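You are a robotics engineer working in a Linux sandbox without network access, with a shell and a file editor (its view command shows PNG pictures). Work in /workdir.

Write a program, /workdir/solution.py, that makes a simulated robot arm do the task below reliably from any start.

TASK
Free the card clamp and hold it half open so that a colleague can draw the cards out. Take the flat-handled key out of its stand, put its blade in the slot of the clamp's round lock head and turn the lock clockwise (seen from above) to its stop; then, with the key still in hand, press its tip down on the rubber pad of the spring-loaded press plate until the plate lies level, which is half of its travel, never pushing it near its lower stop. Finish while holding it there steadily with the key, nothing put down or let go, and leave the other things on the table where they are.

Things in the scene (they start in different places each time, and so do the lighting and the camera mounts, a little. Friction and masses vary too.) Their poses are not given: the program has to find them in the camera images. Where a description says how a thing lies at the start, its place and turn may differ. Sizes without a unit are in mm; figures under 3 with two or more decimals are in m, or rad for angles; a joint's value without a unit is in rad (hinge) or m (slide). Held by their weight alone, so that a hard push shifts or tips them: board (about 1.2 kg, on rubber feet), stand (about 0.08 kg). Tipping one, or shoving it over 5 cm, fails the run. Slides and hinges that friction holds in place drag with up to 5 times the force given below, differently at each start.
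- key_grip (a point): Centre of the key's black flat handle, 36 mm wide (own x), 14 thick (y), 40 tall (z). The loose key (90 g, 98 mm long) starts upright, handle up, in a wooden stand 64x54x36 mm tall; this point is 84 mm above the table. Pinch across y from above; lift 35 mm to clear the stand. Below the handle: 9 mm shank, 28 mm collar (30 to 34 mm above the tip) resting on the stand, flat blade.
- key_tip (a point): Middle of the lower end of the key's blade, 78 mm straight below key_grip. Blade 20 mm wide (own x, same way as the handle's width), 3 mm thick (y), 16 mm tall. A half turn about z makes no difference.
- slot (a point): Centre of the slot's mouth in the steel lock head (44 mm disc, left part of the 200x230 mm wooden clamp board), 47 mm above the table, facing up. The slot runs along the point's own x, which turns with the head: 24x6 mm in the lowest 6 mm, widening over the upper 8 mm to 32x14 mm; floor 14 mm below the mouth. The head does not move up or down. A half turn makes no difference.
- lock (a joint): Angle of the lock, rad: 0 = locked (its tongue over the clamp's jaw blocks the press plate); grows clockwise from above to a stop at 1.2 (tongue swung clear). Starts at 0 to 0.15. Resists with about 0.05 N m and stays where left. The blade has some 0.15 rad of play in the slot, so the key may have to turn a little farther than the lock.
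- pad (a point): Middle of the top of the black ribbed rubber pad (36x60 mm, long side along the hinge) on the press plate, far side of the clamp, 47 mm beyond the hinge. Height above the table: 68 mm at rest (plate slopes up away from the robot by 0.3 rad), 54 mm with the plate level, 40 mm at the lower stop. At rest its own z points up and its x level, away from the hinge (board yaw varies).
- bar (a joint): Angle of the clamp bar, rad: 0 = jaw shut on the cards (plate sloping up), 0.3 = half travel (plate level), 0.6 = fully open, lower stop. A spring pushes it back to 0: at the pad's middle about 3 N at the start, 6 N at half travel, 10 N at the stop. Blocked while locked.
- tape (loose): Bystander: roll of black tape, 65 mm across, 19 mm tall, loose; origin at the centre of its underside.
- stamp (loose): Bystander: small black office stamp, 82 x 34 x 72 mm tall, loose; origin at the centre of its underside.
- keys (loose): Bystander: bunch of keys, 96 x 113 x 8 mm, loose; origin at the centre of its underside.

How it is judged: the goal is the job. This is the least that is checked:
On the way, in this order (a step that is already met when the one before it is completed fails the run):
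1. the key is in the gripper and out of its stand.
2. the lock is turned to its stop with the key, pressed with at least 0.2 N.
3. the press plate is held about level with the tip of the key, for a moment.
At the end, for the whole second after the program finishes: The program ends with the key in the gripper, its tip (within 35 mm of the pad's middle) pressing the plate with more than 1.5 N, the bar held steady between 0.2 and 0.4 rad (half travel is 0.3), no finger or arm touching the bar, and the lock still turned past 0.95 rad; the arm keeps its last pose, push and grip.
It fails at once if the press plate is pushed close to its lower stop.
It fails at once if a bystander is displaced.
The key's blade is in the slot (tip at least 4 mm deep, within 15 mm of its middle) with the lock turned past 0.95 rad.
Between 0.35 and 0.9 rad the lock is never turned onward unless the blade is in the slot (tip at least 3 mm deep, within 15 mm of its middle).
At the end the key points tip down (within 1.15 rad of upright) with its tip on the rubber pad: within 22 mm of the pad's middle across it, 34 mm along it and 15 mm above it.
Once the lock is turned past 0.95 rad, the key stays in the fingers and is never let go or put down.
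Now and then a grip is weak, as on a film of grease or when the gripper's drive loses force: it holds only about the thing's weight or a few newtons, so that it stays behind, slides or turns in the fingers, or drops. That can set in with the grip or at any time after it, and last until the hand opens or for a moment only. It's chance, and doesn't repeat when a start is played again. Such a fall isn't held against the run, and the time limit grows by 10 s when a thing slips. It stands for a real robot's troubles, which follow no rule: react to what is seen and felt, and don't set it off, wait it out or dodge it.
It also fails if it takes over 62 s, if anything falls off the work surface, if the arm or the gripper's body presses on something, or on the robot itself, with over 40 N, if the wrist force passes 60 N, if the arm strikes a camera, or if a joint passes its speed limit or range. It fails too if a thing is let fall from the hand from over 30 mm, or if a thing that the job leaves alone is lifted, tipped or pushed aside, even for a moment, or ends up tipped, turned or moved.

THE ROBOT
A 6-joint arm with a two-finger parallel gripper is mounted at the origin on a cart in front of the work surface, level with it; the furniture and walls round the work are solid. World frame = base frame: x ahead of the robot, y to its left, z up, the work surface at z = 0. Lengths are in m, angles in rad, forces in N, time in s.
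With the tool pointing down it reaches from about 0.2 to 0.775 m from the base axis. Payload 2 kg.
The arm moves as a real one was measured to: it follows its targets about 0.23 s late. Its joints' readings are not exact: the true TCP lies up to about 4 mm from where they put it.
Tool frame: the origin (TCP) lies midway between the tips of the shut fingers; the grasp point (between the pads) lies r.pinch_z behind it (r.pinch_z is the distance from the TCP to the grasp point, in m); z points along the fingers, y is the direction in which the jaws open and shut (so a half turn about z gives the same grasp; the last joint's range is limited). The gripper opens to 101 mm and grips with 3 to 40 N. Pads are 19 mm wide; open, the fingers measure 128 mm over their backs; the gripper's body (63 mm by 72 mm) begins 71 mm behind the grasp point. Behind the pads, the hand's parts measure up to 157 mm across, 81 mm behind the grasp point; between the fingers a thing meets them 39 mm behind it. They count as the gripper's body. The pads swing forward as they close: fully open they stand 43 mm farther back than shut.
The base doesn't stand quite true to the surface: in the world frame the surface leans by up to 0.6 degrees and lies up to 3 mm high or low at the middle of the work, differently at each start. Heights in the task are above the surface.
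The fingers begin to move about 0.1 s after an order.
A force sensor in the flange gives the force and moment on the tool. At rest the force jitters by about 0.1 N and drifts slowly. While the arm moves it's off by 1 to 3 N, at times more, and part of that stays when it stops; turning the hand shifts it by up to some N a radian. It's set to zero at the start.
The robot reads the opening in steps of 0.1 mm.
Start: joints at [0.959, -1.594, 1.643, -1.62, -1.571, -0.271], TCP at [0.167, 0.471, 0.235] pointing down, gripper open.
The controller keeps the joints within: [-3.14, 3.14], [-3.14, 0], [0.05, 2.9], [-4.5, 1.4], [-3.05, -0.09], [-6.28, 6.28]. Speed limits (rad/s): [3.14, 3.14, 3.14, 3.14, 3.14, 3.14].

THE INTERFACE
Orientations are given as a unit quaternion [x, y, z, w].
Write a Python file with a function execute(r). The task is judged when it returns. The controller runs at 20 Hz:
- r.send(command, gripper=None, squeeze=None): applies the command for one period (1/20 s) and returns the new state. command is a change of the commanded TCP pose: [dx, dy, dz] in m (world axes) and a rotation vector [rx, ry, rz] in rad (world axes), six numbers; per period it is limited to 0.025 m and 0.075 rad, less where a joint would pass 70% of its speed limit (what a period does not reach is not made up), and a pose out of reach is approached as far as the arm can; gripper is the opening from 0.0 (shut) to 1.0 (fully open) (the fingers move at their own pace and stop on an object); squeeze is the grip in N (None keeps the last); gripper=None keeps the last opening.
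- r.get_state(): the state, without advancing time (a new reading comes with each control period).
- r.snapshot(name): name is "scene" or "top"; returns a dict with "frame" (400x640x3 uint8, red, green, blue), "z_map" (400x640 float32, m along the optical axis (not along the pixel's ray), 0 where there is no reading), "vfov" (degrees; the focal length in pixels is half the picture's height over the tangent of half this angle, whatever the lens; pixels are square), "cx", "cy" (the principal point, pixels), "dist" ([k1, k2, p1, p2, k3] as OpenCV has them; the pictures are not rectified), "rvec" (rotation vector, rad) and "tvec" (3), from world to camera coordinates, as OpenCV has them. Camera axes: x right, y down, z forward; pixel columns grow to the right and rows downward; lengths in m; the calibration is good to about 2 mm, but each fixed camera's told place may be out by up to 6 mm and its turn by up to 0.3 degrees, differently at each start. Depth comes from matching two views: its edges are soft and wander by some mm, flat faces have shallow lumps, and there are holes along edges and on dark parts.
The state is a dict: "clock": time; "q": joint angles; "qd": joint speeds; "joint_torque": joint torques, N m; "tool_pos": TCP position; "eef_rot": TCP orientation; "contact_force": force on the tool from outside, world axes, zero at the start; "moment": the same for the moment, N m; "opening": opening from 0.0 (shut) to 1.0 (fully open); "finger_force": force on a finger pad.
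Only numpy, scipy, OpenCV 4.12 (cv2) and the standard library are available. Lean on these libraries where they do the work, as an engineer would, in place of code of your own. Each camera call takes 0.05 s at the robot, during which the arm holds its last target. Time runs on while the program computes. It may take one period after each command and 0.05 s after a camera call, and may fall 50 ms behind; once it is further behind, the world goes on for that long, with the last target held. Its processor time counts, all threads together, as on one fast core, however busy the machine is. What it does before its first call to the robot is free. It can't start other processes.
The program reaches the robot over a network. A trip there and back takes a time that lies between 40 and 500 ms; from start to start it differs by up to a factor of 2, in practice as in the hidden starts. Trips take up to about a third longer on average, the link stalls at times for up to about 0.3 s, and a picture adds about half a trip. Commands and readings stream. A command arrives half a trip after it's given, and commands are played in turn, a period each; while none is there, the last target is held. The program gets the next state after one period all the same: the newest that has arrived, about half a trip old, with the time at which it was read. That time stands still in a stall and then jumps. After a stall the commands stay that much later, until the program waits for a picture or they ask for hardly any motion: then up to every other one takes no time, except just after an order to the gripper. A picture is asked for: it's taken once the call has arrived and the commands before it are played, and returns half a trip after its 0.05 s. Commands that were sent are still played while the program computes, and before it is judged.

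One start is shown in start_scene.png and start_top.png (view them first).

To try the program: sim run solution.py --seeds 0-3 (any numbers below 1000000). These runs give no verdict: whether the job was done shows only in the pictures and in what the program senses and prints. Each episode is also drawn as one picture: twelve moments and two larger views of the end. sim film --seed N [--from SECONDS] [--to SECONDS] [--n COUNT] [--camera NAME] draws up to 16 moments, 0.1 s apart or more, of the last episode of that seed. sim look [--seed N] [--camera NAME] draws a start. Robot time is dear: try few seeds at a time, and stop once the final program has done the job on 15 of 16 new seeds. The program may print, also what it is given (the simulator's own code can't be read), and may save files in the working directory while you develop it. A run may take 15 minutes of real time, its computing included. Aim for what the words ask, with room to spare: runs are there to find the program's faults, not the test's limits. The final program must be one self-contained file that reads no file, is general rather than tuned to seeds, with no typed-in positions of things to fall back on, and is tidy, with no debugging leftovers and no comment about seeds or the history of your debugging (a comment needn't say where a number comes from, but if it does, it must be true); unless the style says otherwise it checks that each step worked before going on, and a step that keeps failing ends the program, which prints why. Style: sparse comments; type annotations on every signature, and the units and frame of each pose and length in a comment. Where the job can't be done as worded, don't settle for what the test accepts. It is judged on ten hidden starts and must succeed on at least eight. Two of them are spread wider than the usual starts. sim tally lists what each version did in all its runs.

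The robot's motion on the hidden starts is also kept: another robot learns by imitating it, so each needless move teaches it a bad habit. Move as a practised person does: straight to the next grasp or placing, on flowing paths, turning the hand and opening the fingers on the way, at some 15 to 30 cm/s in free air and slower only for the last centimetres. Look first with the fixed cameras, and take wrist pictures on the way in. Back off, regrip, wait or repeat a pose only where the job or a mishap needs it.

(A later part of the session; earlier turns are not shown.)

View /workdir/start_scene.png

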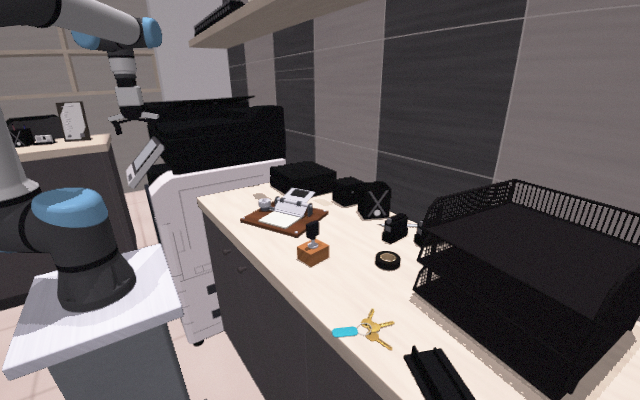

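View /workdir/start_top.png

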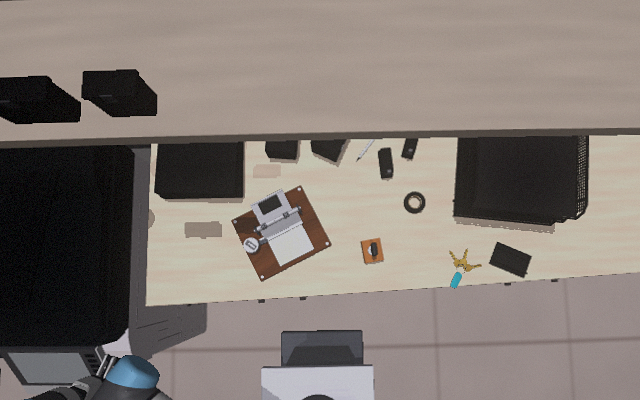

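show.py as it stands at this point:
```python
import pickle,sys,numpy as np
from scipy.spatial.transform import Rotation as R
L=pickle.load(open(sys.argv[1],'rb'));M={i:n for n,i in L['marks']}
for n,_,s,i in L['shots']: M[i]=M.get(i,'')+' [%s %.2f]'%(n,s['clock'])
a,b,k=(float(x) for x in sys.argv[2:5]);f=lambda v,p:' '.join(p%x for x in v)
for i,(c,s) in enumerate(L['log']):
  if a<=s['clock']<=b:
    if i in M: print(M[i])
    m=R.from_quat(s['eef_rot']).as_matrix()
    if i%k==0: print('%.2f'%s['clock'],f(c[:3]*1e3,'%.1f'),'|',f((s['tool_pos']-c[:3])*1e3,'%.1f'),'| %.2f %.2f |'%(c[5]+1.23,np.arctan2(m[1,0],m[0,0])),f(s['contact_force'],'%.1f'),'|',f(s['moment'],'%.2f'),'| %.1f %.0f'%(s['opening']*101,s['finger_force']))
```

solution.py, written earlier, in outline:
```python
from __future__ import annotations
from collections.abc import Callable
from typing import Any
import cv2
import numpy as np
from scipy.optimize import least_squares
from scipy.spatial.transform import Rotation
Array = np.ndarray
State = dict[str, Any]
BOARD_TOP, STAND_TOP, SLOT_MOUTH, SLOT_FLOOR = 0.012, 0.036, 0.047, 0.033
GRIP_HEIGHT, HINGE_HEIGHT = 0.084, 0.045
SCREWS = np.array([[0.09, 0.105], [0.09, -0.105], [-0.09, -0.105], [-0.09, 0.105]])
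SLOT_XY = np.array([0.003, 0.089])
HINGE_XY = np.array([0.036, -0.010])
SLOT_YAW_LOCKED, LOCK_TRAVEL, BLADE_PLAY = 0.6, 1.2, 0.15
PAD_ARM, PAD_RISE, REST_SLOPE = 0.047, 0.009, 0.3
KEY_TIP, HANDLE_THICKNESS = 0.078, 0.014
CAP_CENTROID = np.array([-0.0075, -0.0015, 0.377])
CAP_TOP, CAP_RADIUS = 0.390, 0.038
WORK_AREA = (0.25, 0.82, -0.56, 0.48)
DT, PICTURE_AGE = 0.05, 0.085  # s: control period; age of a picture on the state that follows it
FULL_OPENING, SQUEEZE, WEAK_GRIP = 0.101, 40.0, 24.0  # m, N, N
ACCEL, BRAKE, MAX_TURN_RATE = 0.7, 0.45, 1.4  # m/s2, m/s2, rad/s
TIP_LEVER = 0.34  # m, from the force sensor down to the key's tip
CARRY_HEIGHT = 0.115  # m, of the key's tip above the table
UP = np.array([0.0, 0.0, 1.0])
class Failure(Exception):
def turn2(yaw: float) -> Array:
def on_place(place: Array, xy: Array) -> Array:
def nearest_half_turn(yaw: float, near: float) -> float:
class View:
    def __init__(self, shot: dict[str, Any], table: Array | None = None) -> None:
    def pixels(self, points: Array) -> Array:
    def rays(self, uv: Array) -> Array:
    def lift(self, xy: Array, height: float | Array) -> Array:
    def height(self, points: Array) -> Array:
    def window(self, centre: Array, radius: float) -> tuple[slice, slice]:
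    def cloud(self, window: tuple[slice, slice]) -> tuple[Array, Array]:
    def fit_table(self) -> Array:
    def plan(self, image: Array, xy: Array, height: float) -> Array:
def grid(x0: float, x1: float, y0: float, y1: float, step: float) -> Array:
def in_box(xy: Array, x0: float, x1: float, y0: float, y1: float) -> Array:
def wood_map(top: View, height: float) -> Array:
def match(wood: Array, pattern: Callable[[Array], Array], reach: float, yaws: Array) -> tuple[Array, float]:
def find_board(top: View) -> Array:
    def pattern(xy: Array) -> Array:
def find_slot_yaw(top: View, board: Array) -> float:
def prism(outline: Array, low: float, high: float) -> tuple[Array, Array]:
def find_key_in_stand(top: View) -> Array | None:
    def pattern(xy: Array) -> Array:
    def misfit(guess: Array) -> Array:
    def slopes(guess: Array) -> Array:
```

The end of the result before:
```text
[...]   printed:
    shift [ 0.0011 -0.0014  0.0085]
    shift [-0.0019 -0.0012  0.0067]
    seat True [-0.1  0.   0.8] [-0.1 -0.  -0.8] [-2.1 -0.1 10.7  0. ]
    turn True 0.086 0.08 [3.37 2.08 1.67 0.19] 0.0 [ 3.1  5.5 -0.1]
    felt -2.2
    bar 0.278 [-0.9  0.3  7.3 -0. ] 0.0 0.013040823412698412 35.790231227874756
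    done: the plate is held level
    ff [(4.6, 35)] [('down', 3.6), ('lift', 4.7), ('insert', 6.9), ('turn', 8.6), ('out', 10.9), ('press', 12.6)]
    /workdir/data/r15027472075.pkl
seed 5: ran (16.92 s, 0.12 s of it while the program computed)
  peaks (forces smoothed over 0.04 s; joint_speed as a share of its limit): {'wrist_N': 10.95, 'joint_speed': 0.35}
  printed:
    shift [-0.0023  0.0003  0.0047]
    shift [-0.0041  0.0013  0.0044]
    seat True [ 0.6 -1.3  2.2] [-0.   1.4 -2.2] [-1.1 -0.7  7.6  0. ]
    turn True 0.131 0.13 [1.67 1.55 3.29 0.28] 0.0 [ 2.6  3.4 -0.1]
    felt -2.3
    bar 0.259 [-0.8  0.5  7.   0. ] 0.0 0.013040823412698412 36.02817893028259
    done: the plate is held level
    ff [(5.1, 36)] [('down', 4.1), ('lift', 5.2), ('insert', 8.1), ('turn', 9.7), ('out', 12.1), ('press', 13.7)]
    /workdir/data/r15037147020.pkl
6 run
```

```bash
cd /workdir; python3 show.py data/r15024761656.pkl 8.2 14 2; python3 show.py data/r15027472075.pkl 7.4 16 3; cat > t4.py <<'E'
from solution import *
import pickle,glob,sys
def slotfit(L):
  M=dict(L['marks']);log=L['log'];m0=np.mean([s['moment'] for _,s in log[M['insert']+3:M['insert']+8]],0);A=[];b=[]
  y0=yaw_of(Rotation.from_quat(log[M['turn']][1]['eef_rot']))
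  for c,s in log[M['turn']:M['out']]:
    y=yaw_of(Rotation.from_quat(s['eef_rot']));m=s['moment']-m0
    if (y0-y)%(2*np.pi)>.3 and m[2]>.05:
      n=np.array([-np.sin(y+.15),np.cos(y+.15)]);A.append(n);b.append(n@(s['tool_pos'][:2]+.00015*np.array([-m[1],m[0]])/.34))
  c,res=np.linalg.lstsq(np.array(A),b,rcond=None)[:2];return c,np.sqrt(res[0]/len(b))
def pictured(L,k):
  n,sh,st,i=L['shots'][k];S=[s for _,s in L['log'][:i]]+[st];T=[s['clock'] for s in S]
  return np.array([np.interp(st['clock']-.085,T,[s['tool_pos'][k] for s in S]) for k in range(3)]),st['q'][0]
if __name__=='__main__':
 for f in sorted(glob.glob('data/r*')):
  L=pickle.load(open(f,'rb'));M=dict(L['marks'])
  if f<sys.argv[1] or 'out' not in M: continue
  top=View(L['shots'][0][1]);slot=on_place(find_board(top),SLOT_XY);c,e=slotfit(L);o=[]
  for k,x in enumerate(L['shots']):
    if k>1 and x[0]=='top':
      s=camera_shift(View(x[1],top.table),*pictured(L,k))
      if s is not None:o.append(((c-slot-s[:2])*1e3).round(1))
  print(f,slot.round(2),'true shift',((c-slot)*1e3).round(1),round(e*1e3,2),'err',*o)
E
python3 t4.py data/r149
```

```text
insert [top 8.19]
8.29 539.4 197.0 124.7 | 0.9 -1.0 5.3 | 0.67 0.67 | -2.3 -0.3 -0.4 | 0.00 0.00 0.00 | 13.0 35
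8.39 538.5 197.5 121.3 | 1.7 -1.1 7.4 | 0.67 0.67 | -1.6 -0.9 -0.4 | -0.01 0.01 0.01 | 13.0 35
8.49 538.4 197.5 119.6 | 1.5 -0.9 7.6 | 0.67 0.67 | -1.3 -0.4 -0.9 | -0.01 -0.00 0.01 | 13.0 35
8.59 538.4 197.5 116.8 | 0.9 -0.5 8.0 | 0.67 0.67 | -1.8 -0.2 -1.0 | 0.01 0.00 -0.00 | 13.0 35
8.69 538.4 197.5 114.0 | 0.4 -0.3 8.5 | 0.67 0.67 | -1.9 -0.7 -1.1 | -0.01 0.01 0.01 | 13.0 35
8.79 538.4 197.5 111.2 | 0.2 -0.1 8.8 | 0.67 0.67 | -1.3 -0.2 -0.9 | -0.00 0.01 0.00 | 13.0 35
8.89 538.4 197.5 108.4 | 0.0 -0.1 9.0 | 0.67 0.67 | -1.9 -1.1 -0.9 | -0.00 0.00 0.00 | 13.0 35
8.99 538.4 197.5 106.1 | -0.0 -0.0 8.6 | 0.67 0.67 | -1.8 -0.5 -1.0 | -0.00 0.01 0.01 | 13.0 35
9.09 538.4 197.5 104.4 | 0.2 0.1 7.8 | 0.67 0.67 | -2.2 -0.6 3.3 | 0.08 0.20 -0.00 | 13.0 36
9.19 538.4 197.5 111.0 | 0.8 0.1 -0.2 | 0.67 0.67 | -4.1 -0.9 18.7 | -0.07 0.92 0.00 | 13.0 37
9.29 538.4 197.5 111.0 | 0.8 -0.6 -3.2 | 0.67 0.67 | 2.3 -4.5 3.9 | -1.95 -1.62 -0.03 | 13.0 35
9.39 538.4 197.5 111.0 | 0.8 -0.8 -3.6 | 0.67 0.67 | 1.2 -4.2 0.0 | -1.53 -1.28 -0.02 | 13.0 35
9.49 538.4 197.5 111.0 | 0.5 -0.6 -2.0 | 0.67 0.67 | 0.2 -2.6 -0.5 | -0.97 -0.77 -0.02 | 13.0 35
9.59 538.4 197.5 111.0 | 0.2 -0.2 -1.0 | 0.67 0.67 | -1.7 -0.2 0.4 | -0.00 0.00 0.00 | 17.2 0
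9.69 538.4 197.5 109.3 | 0.0 -0.0 1.3 | 0.67 0.67 | -1.2 -0.3 0.2 | -0.00 0.01 0.00 | 24.0 0
9.79 538.4 197.5 102.9 | 0.0 0.0 7.9 | 0.67 0.67 | -1.6 -0.5 0.3 | 0.01 0.02 0.00 | 24.0 0
9.89 538.4 197.5 100.5 | 0.1 0.0 9.9 | 0.67 0.67 | -1.5 -0.6 0.6 | 0.02 0.02 0.01 | 24.0 0
9.99 538.4 197.5 100.5 | 0.1 0.0 7.4 | 0.67 0.67 | -2.0 -0.5 -0.3 | 0.00 0.03 0.01 | 24.0 0
10.09 538.4 197.5 100.5 | -0.0 0.0 4.0 | 0.67 0.67 | -1.0 -0.4 0.2 | 0.01 0.01 0.01 | 24.0 0
10.19 538.4 197.5 100.5 | -0.0 0.0 1.9 | 0.67 0.67 | -1.3 0.0 0.7 | 0.00 -0.00 0.01 | 24.0 0
10.29 538.4 197.5 100.5 | -0.0 0.0 0.8 | 0.67 0.67 | -0.9 -0.8 0.3 | 0.01 0.02 -0.00 | 24.0 0
10.39 538.4 197.5 100.5 | 0.1 -0.1 0.4 | 0.67 0.67 | 0.6 -4.0 6.4 | -1.48 -0.94 -0.02 | 14.1 17
10.49 538.4 197.5 100.5 | 0.7 -0.6 0.7 | 0.67 0.67 | 0.8 -4.6 4.4 | -1.65 -1.01 -0.02 | 13.0 35
10.59 539.3 196.5 100.5 | -0.0 0.3 0.7 | 0.67 0.67 | 2.9 -5.7 1.9 | -2.16 -1.71 -0.01 | 13.0 34
10.69 539.6 196.2 100.3 | -0.7 0.9 0.5 | 0.67 0.67 | 0.0 -2.8 1.0 | -0.84 -0.66 -0.00 | 14.1 8
10.79 539.4 196.4 99.8 | -0.3 0.4 0.9 | 0.67 0.67 | -0.2 -2.2 1.1 | -0.71 -0.54 -0.00 | 14.1 7
10.89 539.5 196.3 99.3 | -0.0 0.1 1.3 | 0.67 0.67 | -0.2 -1.9 0.8 | -0.66 -0.51 0.00 | 14.0 7
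10.99 539.7 196.1 98.7 | -0.1 0.1 1.7 | 0.67 0.67 | 0.1 -2.1 0.7 | -0.62 -0.47 0.01 | 14.0 7
11.09 539.8 195.9 98.1 | -0.2 0.2 1.9 | 0.67 0.67 | -0.4 -2.2 0.8 | -0.62 -0.49 0.01 | 13.9 7
11.19 539.9 195.8 97.5 | -0.2 0.2 2.0 | 0.67 0.67 | -0.5 -1.7 1.0 | -0.60 -0.46 0.01 | 13.9 7
11.29 540.0 195.7 96.9 | -0.1 0.2 2.1 | 0.67 0.67 | -0.3 -2.0 0.9 | -0.53 -0.41 -0.00 | 13.9 7
11.39 540.1 195.6 96.3 | -0.1 0.2 2.2 | 0.67 0.67 | -0.3 -1.7 0.6 | -0.45 -0.35 -0.00 | 13.9 7
11.49 540.2 195.6 95.6 | -0.1 0.1 2.3 | 0.67 0.67 | -0.8 -1.6 0.7 | -0.34 -0.26 0.00 | 13.9 7
11.59 540.2 195.5 94.8 | -0.1 0.1 2.4 | 0.67 0.67 | -1.4 -1.4 0.9 | -0.26 -0.19 0.01 | 13.9 7
11.69 540.2 195.5 94.0 | -0.0 0.1 2.5 | 0.67 0.67 | -1.5 -1.1 0.5 | -0.18 -0.13 -0.00 | 13.9 7
11.79 540.2 195.5 93.2 | -0.0 0.0 2.6 | 0.67 0.67 | -1.3 -0.9 0.7 | -0.13 -0.10 -0.01 | 13.9 7
11.89 540.2 195.5 92.4 | 0.0 0.0 2.7 | 0.67 0.67 | -1.3 -0.8 1.1 | -0.08 -0.06 0.02 | 13.9 7
11.99 540.2 195.5 91.6 | 0.0 -0.0 2.7 | 0.67 0.67 | -1.0 -1.4 1.0 | -0.06 -0.05 -0.00 | 13.9 7
12.09 540.2 195.5 91.2 | 0.1 -0.0 2.3 | 0.67 0.67 | -1.1 -0.9 0.8 | -0.05 -0.03 0.00 | 13.9 7
12.19 540.2 195.5 91.2 | 0.1 0.0 1.6 | 0.67 0.67 | -1.8 -0.5 4.4 | -0.00 0.02 0.01 | 13.9 9
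12.29 540.2 195.5 91.2 | 0.3 0.0 1.1 | 0.67 0.67 | -1.4 -0.8 0.7 | -0.05 -0.00 0.01 | 17.8 0
12.39 540.2 195.5 92.9 | -0.0 0.0 -1.4 | 0.67 0.67 | -1.3 -0.9 0.3 | 0.01 0.02 0.00 | 24.0 0
12.49 540.2 195.5 98.9 | -0.0 0.0 -7.6 | 0.67 0.67 | -1.7 -0.6 0.8 | -0.00 -0.00 -0.00 | 24.0 0
12.59 540.2 195.5 100.5 | -0.1 -0.0 -8.9 | 0.67 0.67 | -1.4 0.2 0.3 | 0.02 -0.01 -0.00 | 24.0 0
12.69 540.2 195.5 100.5 | -0.1 -0.0 -6.4 | 0.67 0.67 | -2.1 -0.2 0.8 | -0.01 -0.01 0.01 | 24.0 0
12.79 540.2 195.5 100.5 | 0.0 0.0 -3.4 | 0.67 0.67 | -2.1 -0.6 0.2 | 0.01 0.01 0.01 | 24.0 0
12.89 540.2 195.5 100.5 | 0.1 0.0 -1.5 | 0.67 0.67 | -1.3 -0.6 -0.3 | -0.00 0.01 0.01 | 24.0 0
12.99 540.2 195.5 100.5 | 0.0 0.0 -0.7 | 0.67 0.67 | -1.2 -0.7 -0.1 | -0.02 -0.01 0.00 | 19.9 0
13.09 540.2 195.5 100.5 | 0.1 0.0 -0.2 | 0.67 0.67 | -1.3 -0.0 -0.8 | 0.03 -0.01 -0.01 | 13.0 36
13.19 540.2 195.5 100.1 | -0.0 0.0 0.3 | 0.67 0.67 | -1.6 -0.5 -1.1 | -0.01 -0.02 0.01 | 13.0 36
13.29 540.2 195.5 99.3 | -0.0 -0.0 1.1 | 0.67 0.67 | -1.6 -0.5 -1.1 | -0.04 -0.03 -0.00 | 13.0 36
13.39 540.2 195.5 98.5 | -0.0 -0.0 1.8 | 0.67 0.67 | -1.8 -0.5 0.0 | -0.02 0.08 0.00 | 13.0 36
13.49 540.2 195.5 97.7 | 0.1 0.0 2.5 | 0.67 0.67 | -2.9 -0.7 4.7 | -0.07 0.47 0.01 | 13.0 36
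13.59 540.1 195.5 99.9 | 0.4 0.1 0.1 | 0.67 0.67 | -3.6 -1.2 10.6 | -0.10 0.81 0.00 | 13.0 37
turn
13.69 540.1 195.5 100.1 | 0.7 0.1 -0.3 | 0.64 0.67 | -4.7 -1.1 16.7 | -0.15 1.23 0.01 | 13.0 38
13.79 540.1 195.5 100.4 | 0.7 0.1 -0.5 | 0.55 0.67 | -4.0 -0.9 13.4 | -0.19 1.00 0.00 | 13.0 38
13.89 540.2 195.5 100.6 | 0.4 0.1 -0.5 | 0.44 0.66 | -2.1 -1.0 6.1 | -0.00 0.20 0.02 | 13.0 37
13.99 540.2 195.5 100.7 | 0.2 0.1 -0.5 | 0.33 0.62 | -1.0 -0.4 2.7 | 0.10 -0.05 0.00 | 13.0 36
7.40 606.8 161.2 113.0 | 0.4 -0.1 8.1 | 0.36 0.36 | 0.1 2.2 -0.6 | 0.08 0.02 -0.01 | 13.0 35
7.55 606.8 161.2 108.8 | 0.1 -0.0 8.3 | 0.36 0.36 | -0.0 2.2 -0.4 | 0.05 0.01 -0.02 | 13.0 35
7.70 606.8 161.2 105.5 | -0.0 -0.0 7.4 | 0.36 0.36 | 0.4 2.3 -0.8 | 0.06 0.02 -0.02 | 13.0 35
7.85 606.8 161.2 103.6 | -0.1 -0.0 5.5 | 0.36 0.36 | 0.4 2.3 -0.7 | 0.05 -0.01 -0.02 | 13.0 35
8.00 606.8 161.2 102.3 | -0.1 -0.0 3.7 | 0.36 0.36 | -0.3 3.0 -0.9 | 0.07 0.01 -0.02 | 13.0 35
8.15 606.8 161.2 101.1 | -0.1 -0.0 2.7 | 0.36 0.36 | -0.2 1.9 -0.8 | 0.07 0.01 -0.02 | 13.0 35
8.30 606.8 161.2 99.9 | -0.1 -0.0 2.4 | 0.36 0.36 | 0.1 2.8 -0.6 | 0.06 0.01 -0.03 | 13.0 35
8.45 606.7 161.2 98.7 | 0.2 0.0 2.7 | 0.36 0.36 | -1.6 2.5 6.4 | 0.04 0.50 -0.02 | 13.2 36
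turn
8.60 606.6 161.2 101.3 | 0.7 0.0 -0.3 | 0.32 0.36 | -3.2 1.7 15.1 | -0.02 1.11 -0.01 | 13.2 37
8.75 606.7 161.2 101.7 | 0.4 0.0 -0.4 | 0.18 0.35 | -0.9 2.4 6.4 | 0.06 0.27 0.00 | 13.2 36
8.90 606.8 161.2 101.8 | 0.1 0.0 -0.3 | 0.01 0.29 | 0.6 3.4 2.0 | 0.12 -0.07 -0.00 | 13.2 35
9.05 606.8 161.2 101.8 | -0.0 -0.0 -0.2 | -0.15 0.17 | -0.9 3.5 0.4 | 0.30 -0.06 0.05 | 13.0 35
9.20 606.8 161.8 101.8 | -0.1 -0.0 -0.1 | -0.32 0.01 | -0.5 7.6 -0.0 | 1.70 0.02 0.08 | 13.0 35
9.35 606.7 162.9 101.7 | -0.0 -0.7 -0.1 | -0.48 -0.15 | 1.0 7.9 -0.4 | 1.89 -0.26 0.08 | 13.0 35
9.50 606.9 163.3 101.7 | -0.2 -0.6 0.0 | -0.65 -0.31 | 2.3 7.4 -2.0 | 1.85 -0.57 0.07 | 13.0 35
9.65 607.1 163.9 101.6 | -0.3 -0.5 0.1 | -0.80 -0.48 | 3.3 7.0 -1.2 | 1.77 -0.82 0.06 | 13.0 35
9.80 607.4 164.5 101.5 | -0.3 -0.5 0.2 | -0.90 -0.64 | 4.5 6.4 -0.6 | 1.70 -1.03 0.06 | 13.0 35
9.95 607.8 165.0 101.4 | -0.4 -0.5 0.2 | -0.95 -0.78 | 4.4 6.3 -1.4 | 1.58 -1.21 0.07 | 13.0 35
10.10 608.2 165.5 101.4 | -0.4 -0.5 0.3 | -0.99 -0.87 | 4.8 7.6 -1.7 | 1.48 -1.37 0.05 | 13.0 35
10.25 608.7 165.9 101.3 | -0.5 -0.4 0.3 | -1.04 -0.94 | 5.8 7.5 -1.1 | 1.32 -1.41 0.07 | 13.0 35
10.40 609.1 166.3 101.2 | -0.5 -0.4 0.4 | -1.08 -0.99 | 5.0 7.1 -0.4 | 1.12 -1.31 0.05 | 13.0 35
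10.55 609.5 166.5 101.2 | -0.4 -0.3 0.4 | -1.13 -1.03 | 4.9 6.0 0.4 | 0.95 -1.22 0.06 | 13.0 35
10.70 609.9 166.8 101.1 | -0.4 -0.3 0.4 | -1.17 -1.08 | 5.3 5.2 0.6 | 0.73 -1.13 0.22 | 13.0 35
10.85 610.2 166.9 101.1 | -0.3 -0.2 0.4 | -0.96 -1.12 | 4.6 5.4 1.3 | 0.55 -0.95 0.39 | 13.0 35
out
11.00 610.3 166.9 106.4 | -0.2 -0.1 -4.9 | -0.95 -1.09 | 3.1 4.8 3.3 | 0.18 -0.13 0.13 | 13.0 35
11.15 610.5 166.6 125.1 | -0.5 0.2 -23.1 | -0.95 -1.00 | 1.9 3.1 -1.6 | -0.10 0.17 -0.04 | 13.0 35
11.30 612.0 162.4 144.7 | -1.9 4.4 -34.8 | -0.95 -0.96 | 1.9 4.0 -2.0 | 0.14 -0.07 -0.05 | 13.0 35
11.45 616.0 152.1 161.5 | -5.1 13.6 -35.7 | -0.99 -0.95 | 3.0 5.5 -2.0 | 0.16 -0.07 -0.04 | 13.0 35
11.60 622.2 135.9 171.6 | -9.2 24.8 -28.0 | -1.13 -0.96 | 1.7 4.7 -2.3 | 0.18 -0.06 -0.06 | 13.0 35
11.75 629.2 117.4 175.3 | -12.3 33.0 -16.3 | -1.32 -1.02 | 2.9 5.6 -1.7 | 0.18 -0.06 -0.06 | 13.0 35
11.90 636.5 98.5 175.5 | -13.7 36.8 -6.6 | -1.53 -1.15 | 1.2 3.0 0.2 | 0.16 -0.08 -0.05 | 13.0 35
12.05 643.6 79.7 174.1 | -14.2 38.0 -0.7 | -1.70 -1.33 | 2.5 3.0 -0.9 | 0.12 -0.09 -0.06 | 13.0 35
12.20 650.6 61.4 169.2 | -14.2 37.8 5.3 | -1.80 -1.52 | 3.7 4.4 -1.1 | 0.12 -0.11 -0.07 | 13.0 35
12.35 655.5 48.8 157.8 | -11.9 31.8 15.2 | -1.81 -1.68 | 5.4 3.4 0.5 | 0.11 -0.10 -0.06 | 13.0 35
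12.50 656.1 47.1 149.6 | -6.0 16.3 17.6 | -1.81 -1.77 | 3.3 2.0 -0.5 | 0.05 -0.16 -0.06 | 13.0 35
press
12.65 656.1 47.1 145.8 | -2.1 5.6 12.1 | -1.81 -1.80 | 5.1 3.5 -0.8 | 0.04 -0.16 -0.05 | 13.0 35
12.80 656.1 47.1 142.1 | -0.6 1.6 9.0 | -1.81 -1.81 | 4.3 2.7 -1.3 | 0.07 -0.12 -0.06 | 13.0 35
12.95 656.1 47.1 138.3 | -0.2 0.5 7.9 | -1.81 -1.81 | 3.8 2.9 -0.8 | 0.09 -0.13 -0.06 | 13.0 35
13.10 656.6 47.0 134.6 | -0.6 0.2 7.6 | -1.81 -1.81 | 4.1 3.5 -0.9 | 0.10 -0.13 -0.06 | 13.0 35
13.25 658.1 46.6 130.8 | -2.0 0.5 7.5 | -1.81 -1.81 | 4.1 3.6 -0.6 | 0.09 -0.12 -0.07 | 13.0 35
13.40 659.4 46.3 127.1 | -2.5 0.6 7.5 | -1.81 -1.81 | 3.7 3.4 -0.7 | 0.11 -0.14 -0.06 | 13.0 35
13.55 660.2 46.1 123.9 | -2.0 0.5 7.3 | -1.81 -1.81 | 3.5 3.2 3.7 | 0.15 0.13 -0.05 | 13.0 35
13.70 660.5 46.0 122.6 | -1.0 0.3 5.2 | -1.81 -1.81 | 3.5 4.0 4.9 | 0.15 0.01 -0.06 | 13.0 36
13.85 660.6 46.0 122.1 | -0.3 0.1 3.1 | -1.81 -1.81 | 3.9 3.3 5.6 | 0.15 0.04 -0.06 | 13.0 36
14.00 660.6 46.0 122.1 | 0.1 0.0 1.5 | -1.81 -1.81 | 3.6 3.7 6.4 | 0.15 0.11 -0.08 | 13.0 36
14.15 660.6 46.0 122.1 | 0.2 0.0 0.9 | -1.81 -1.81 | 3.6 3.5 6.5 | 0.17 0.16 -0.06 | 13.0 36
14.30 660.6 46.0 122.1 | 0.3 -0.0 0.7 | -1.81 -1.81 | 3.5 3.4 6.2 | 0.16 0.19 -0.07 | 13.0 36
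data/r14996880354.pkl [0.56 0.05] true shift [1.7 5.5] 0.25 err [6.7 0.4] [5.1 2.1]
data/r15006182722.pkl [0.64 0.07] true shift [-2.5 -0.4] 0.27 err [4.  0.2] [ 4.5 -1.1]
data/r15016940919.pkl [0.5  0.15] true shift [-1.5  0.9] 0.13 err [4.7 0.2] [6.3 0.3]
data/r15024761656.pkl [0.54 0.2 ] true shift [ 5.5 -3. ] 0.21 err [4.6 1.5] [6.4 0.6]
data/r15027472075.pkl [0.61 0.16] true shift [3.8 0.3] 0.45 err [2.7 1.7] [5.6 1.5]
data/r15037147020.pkl [0.5  0.22] true shift [1.4 1.7] 0.32 err [3.8 1.4] [5.5 0.4]
```

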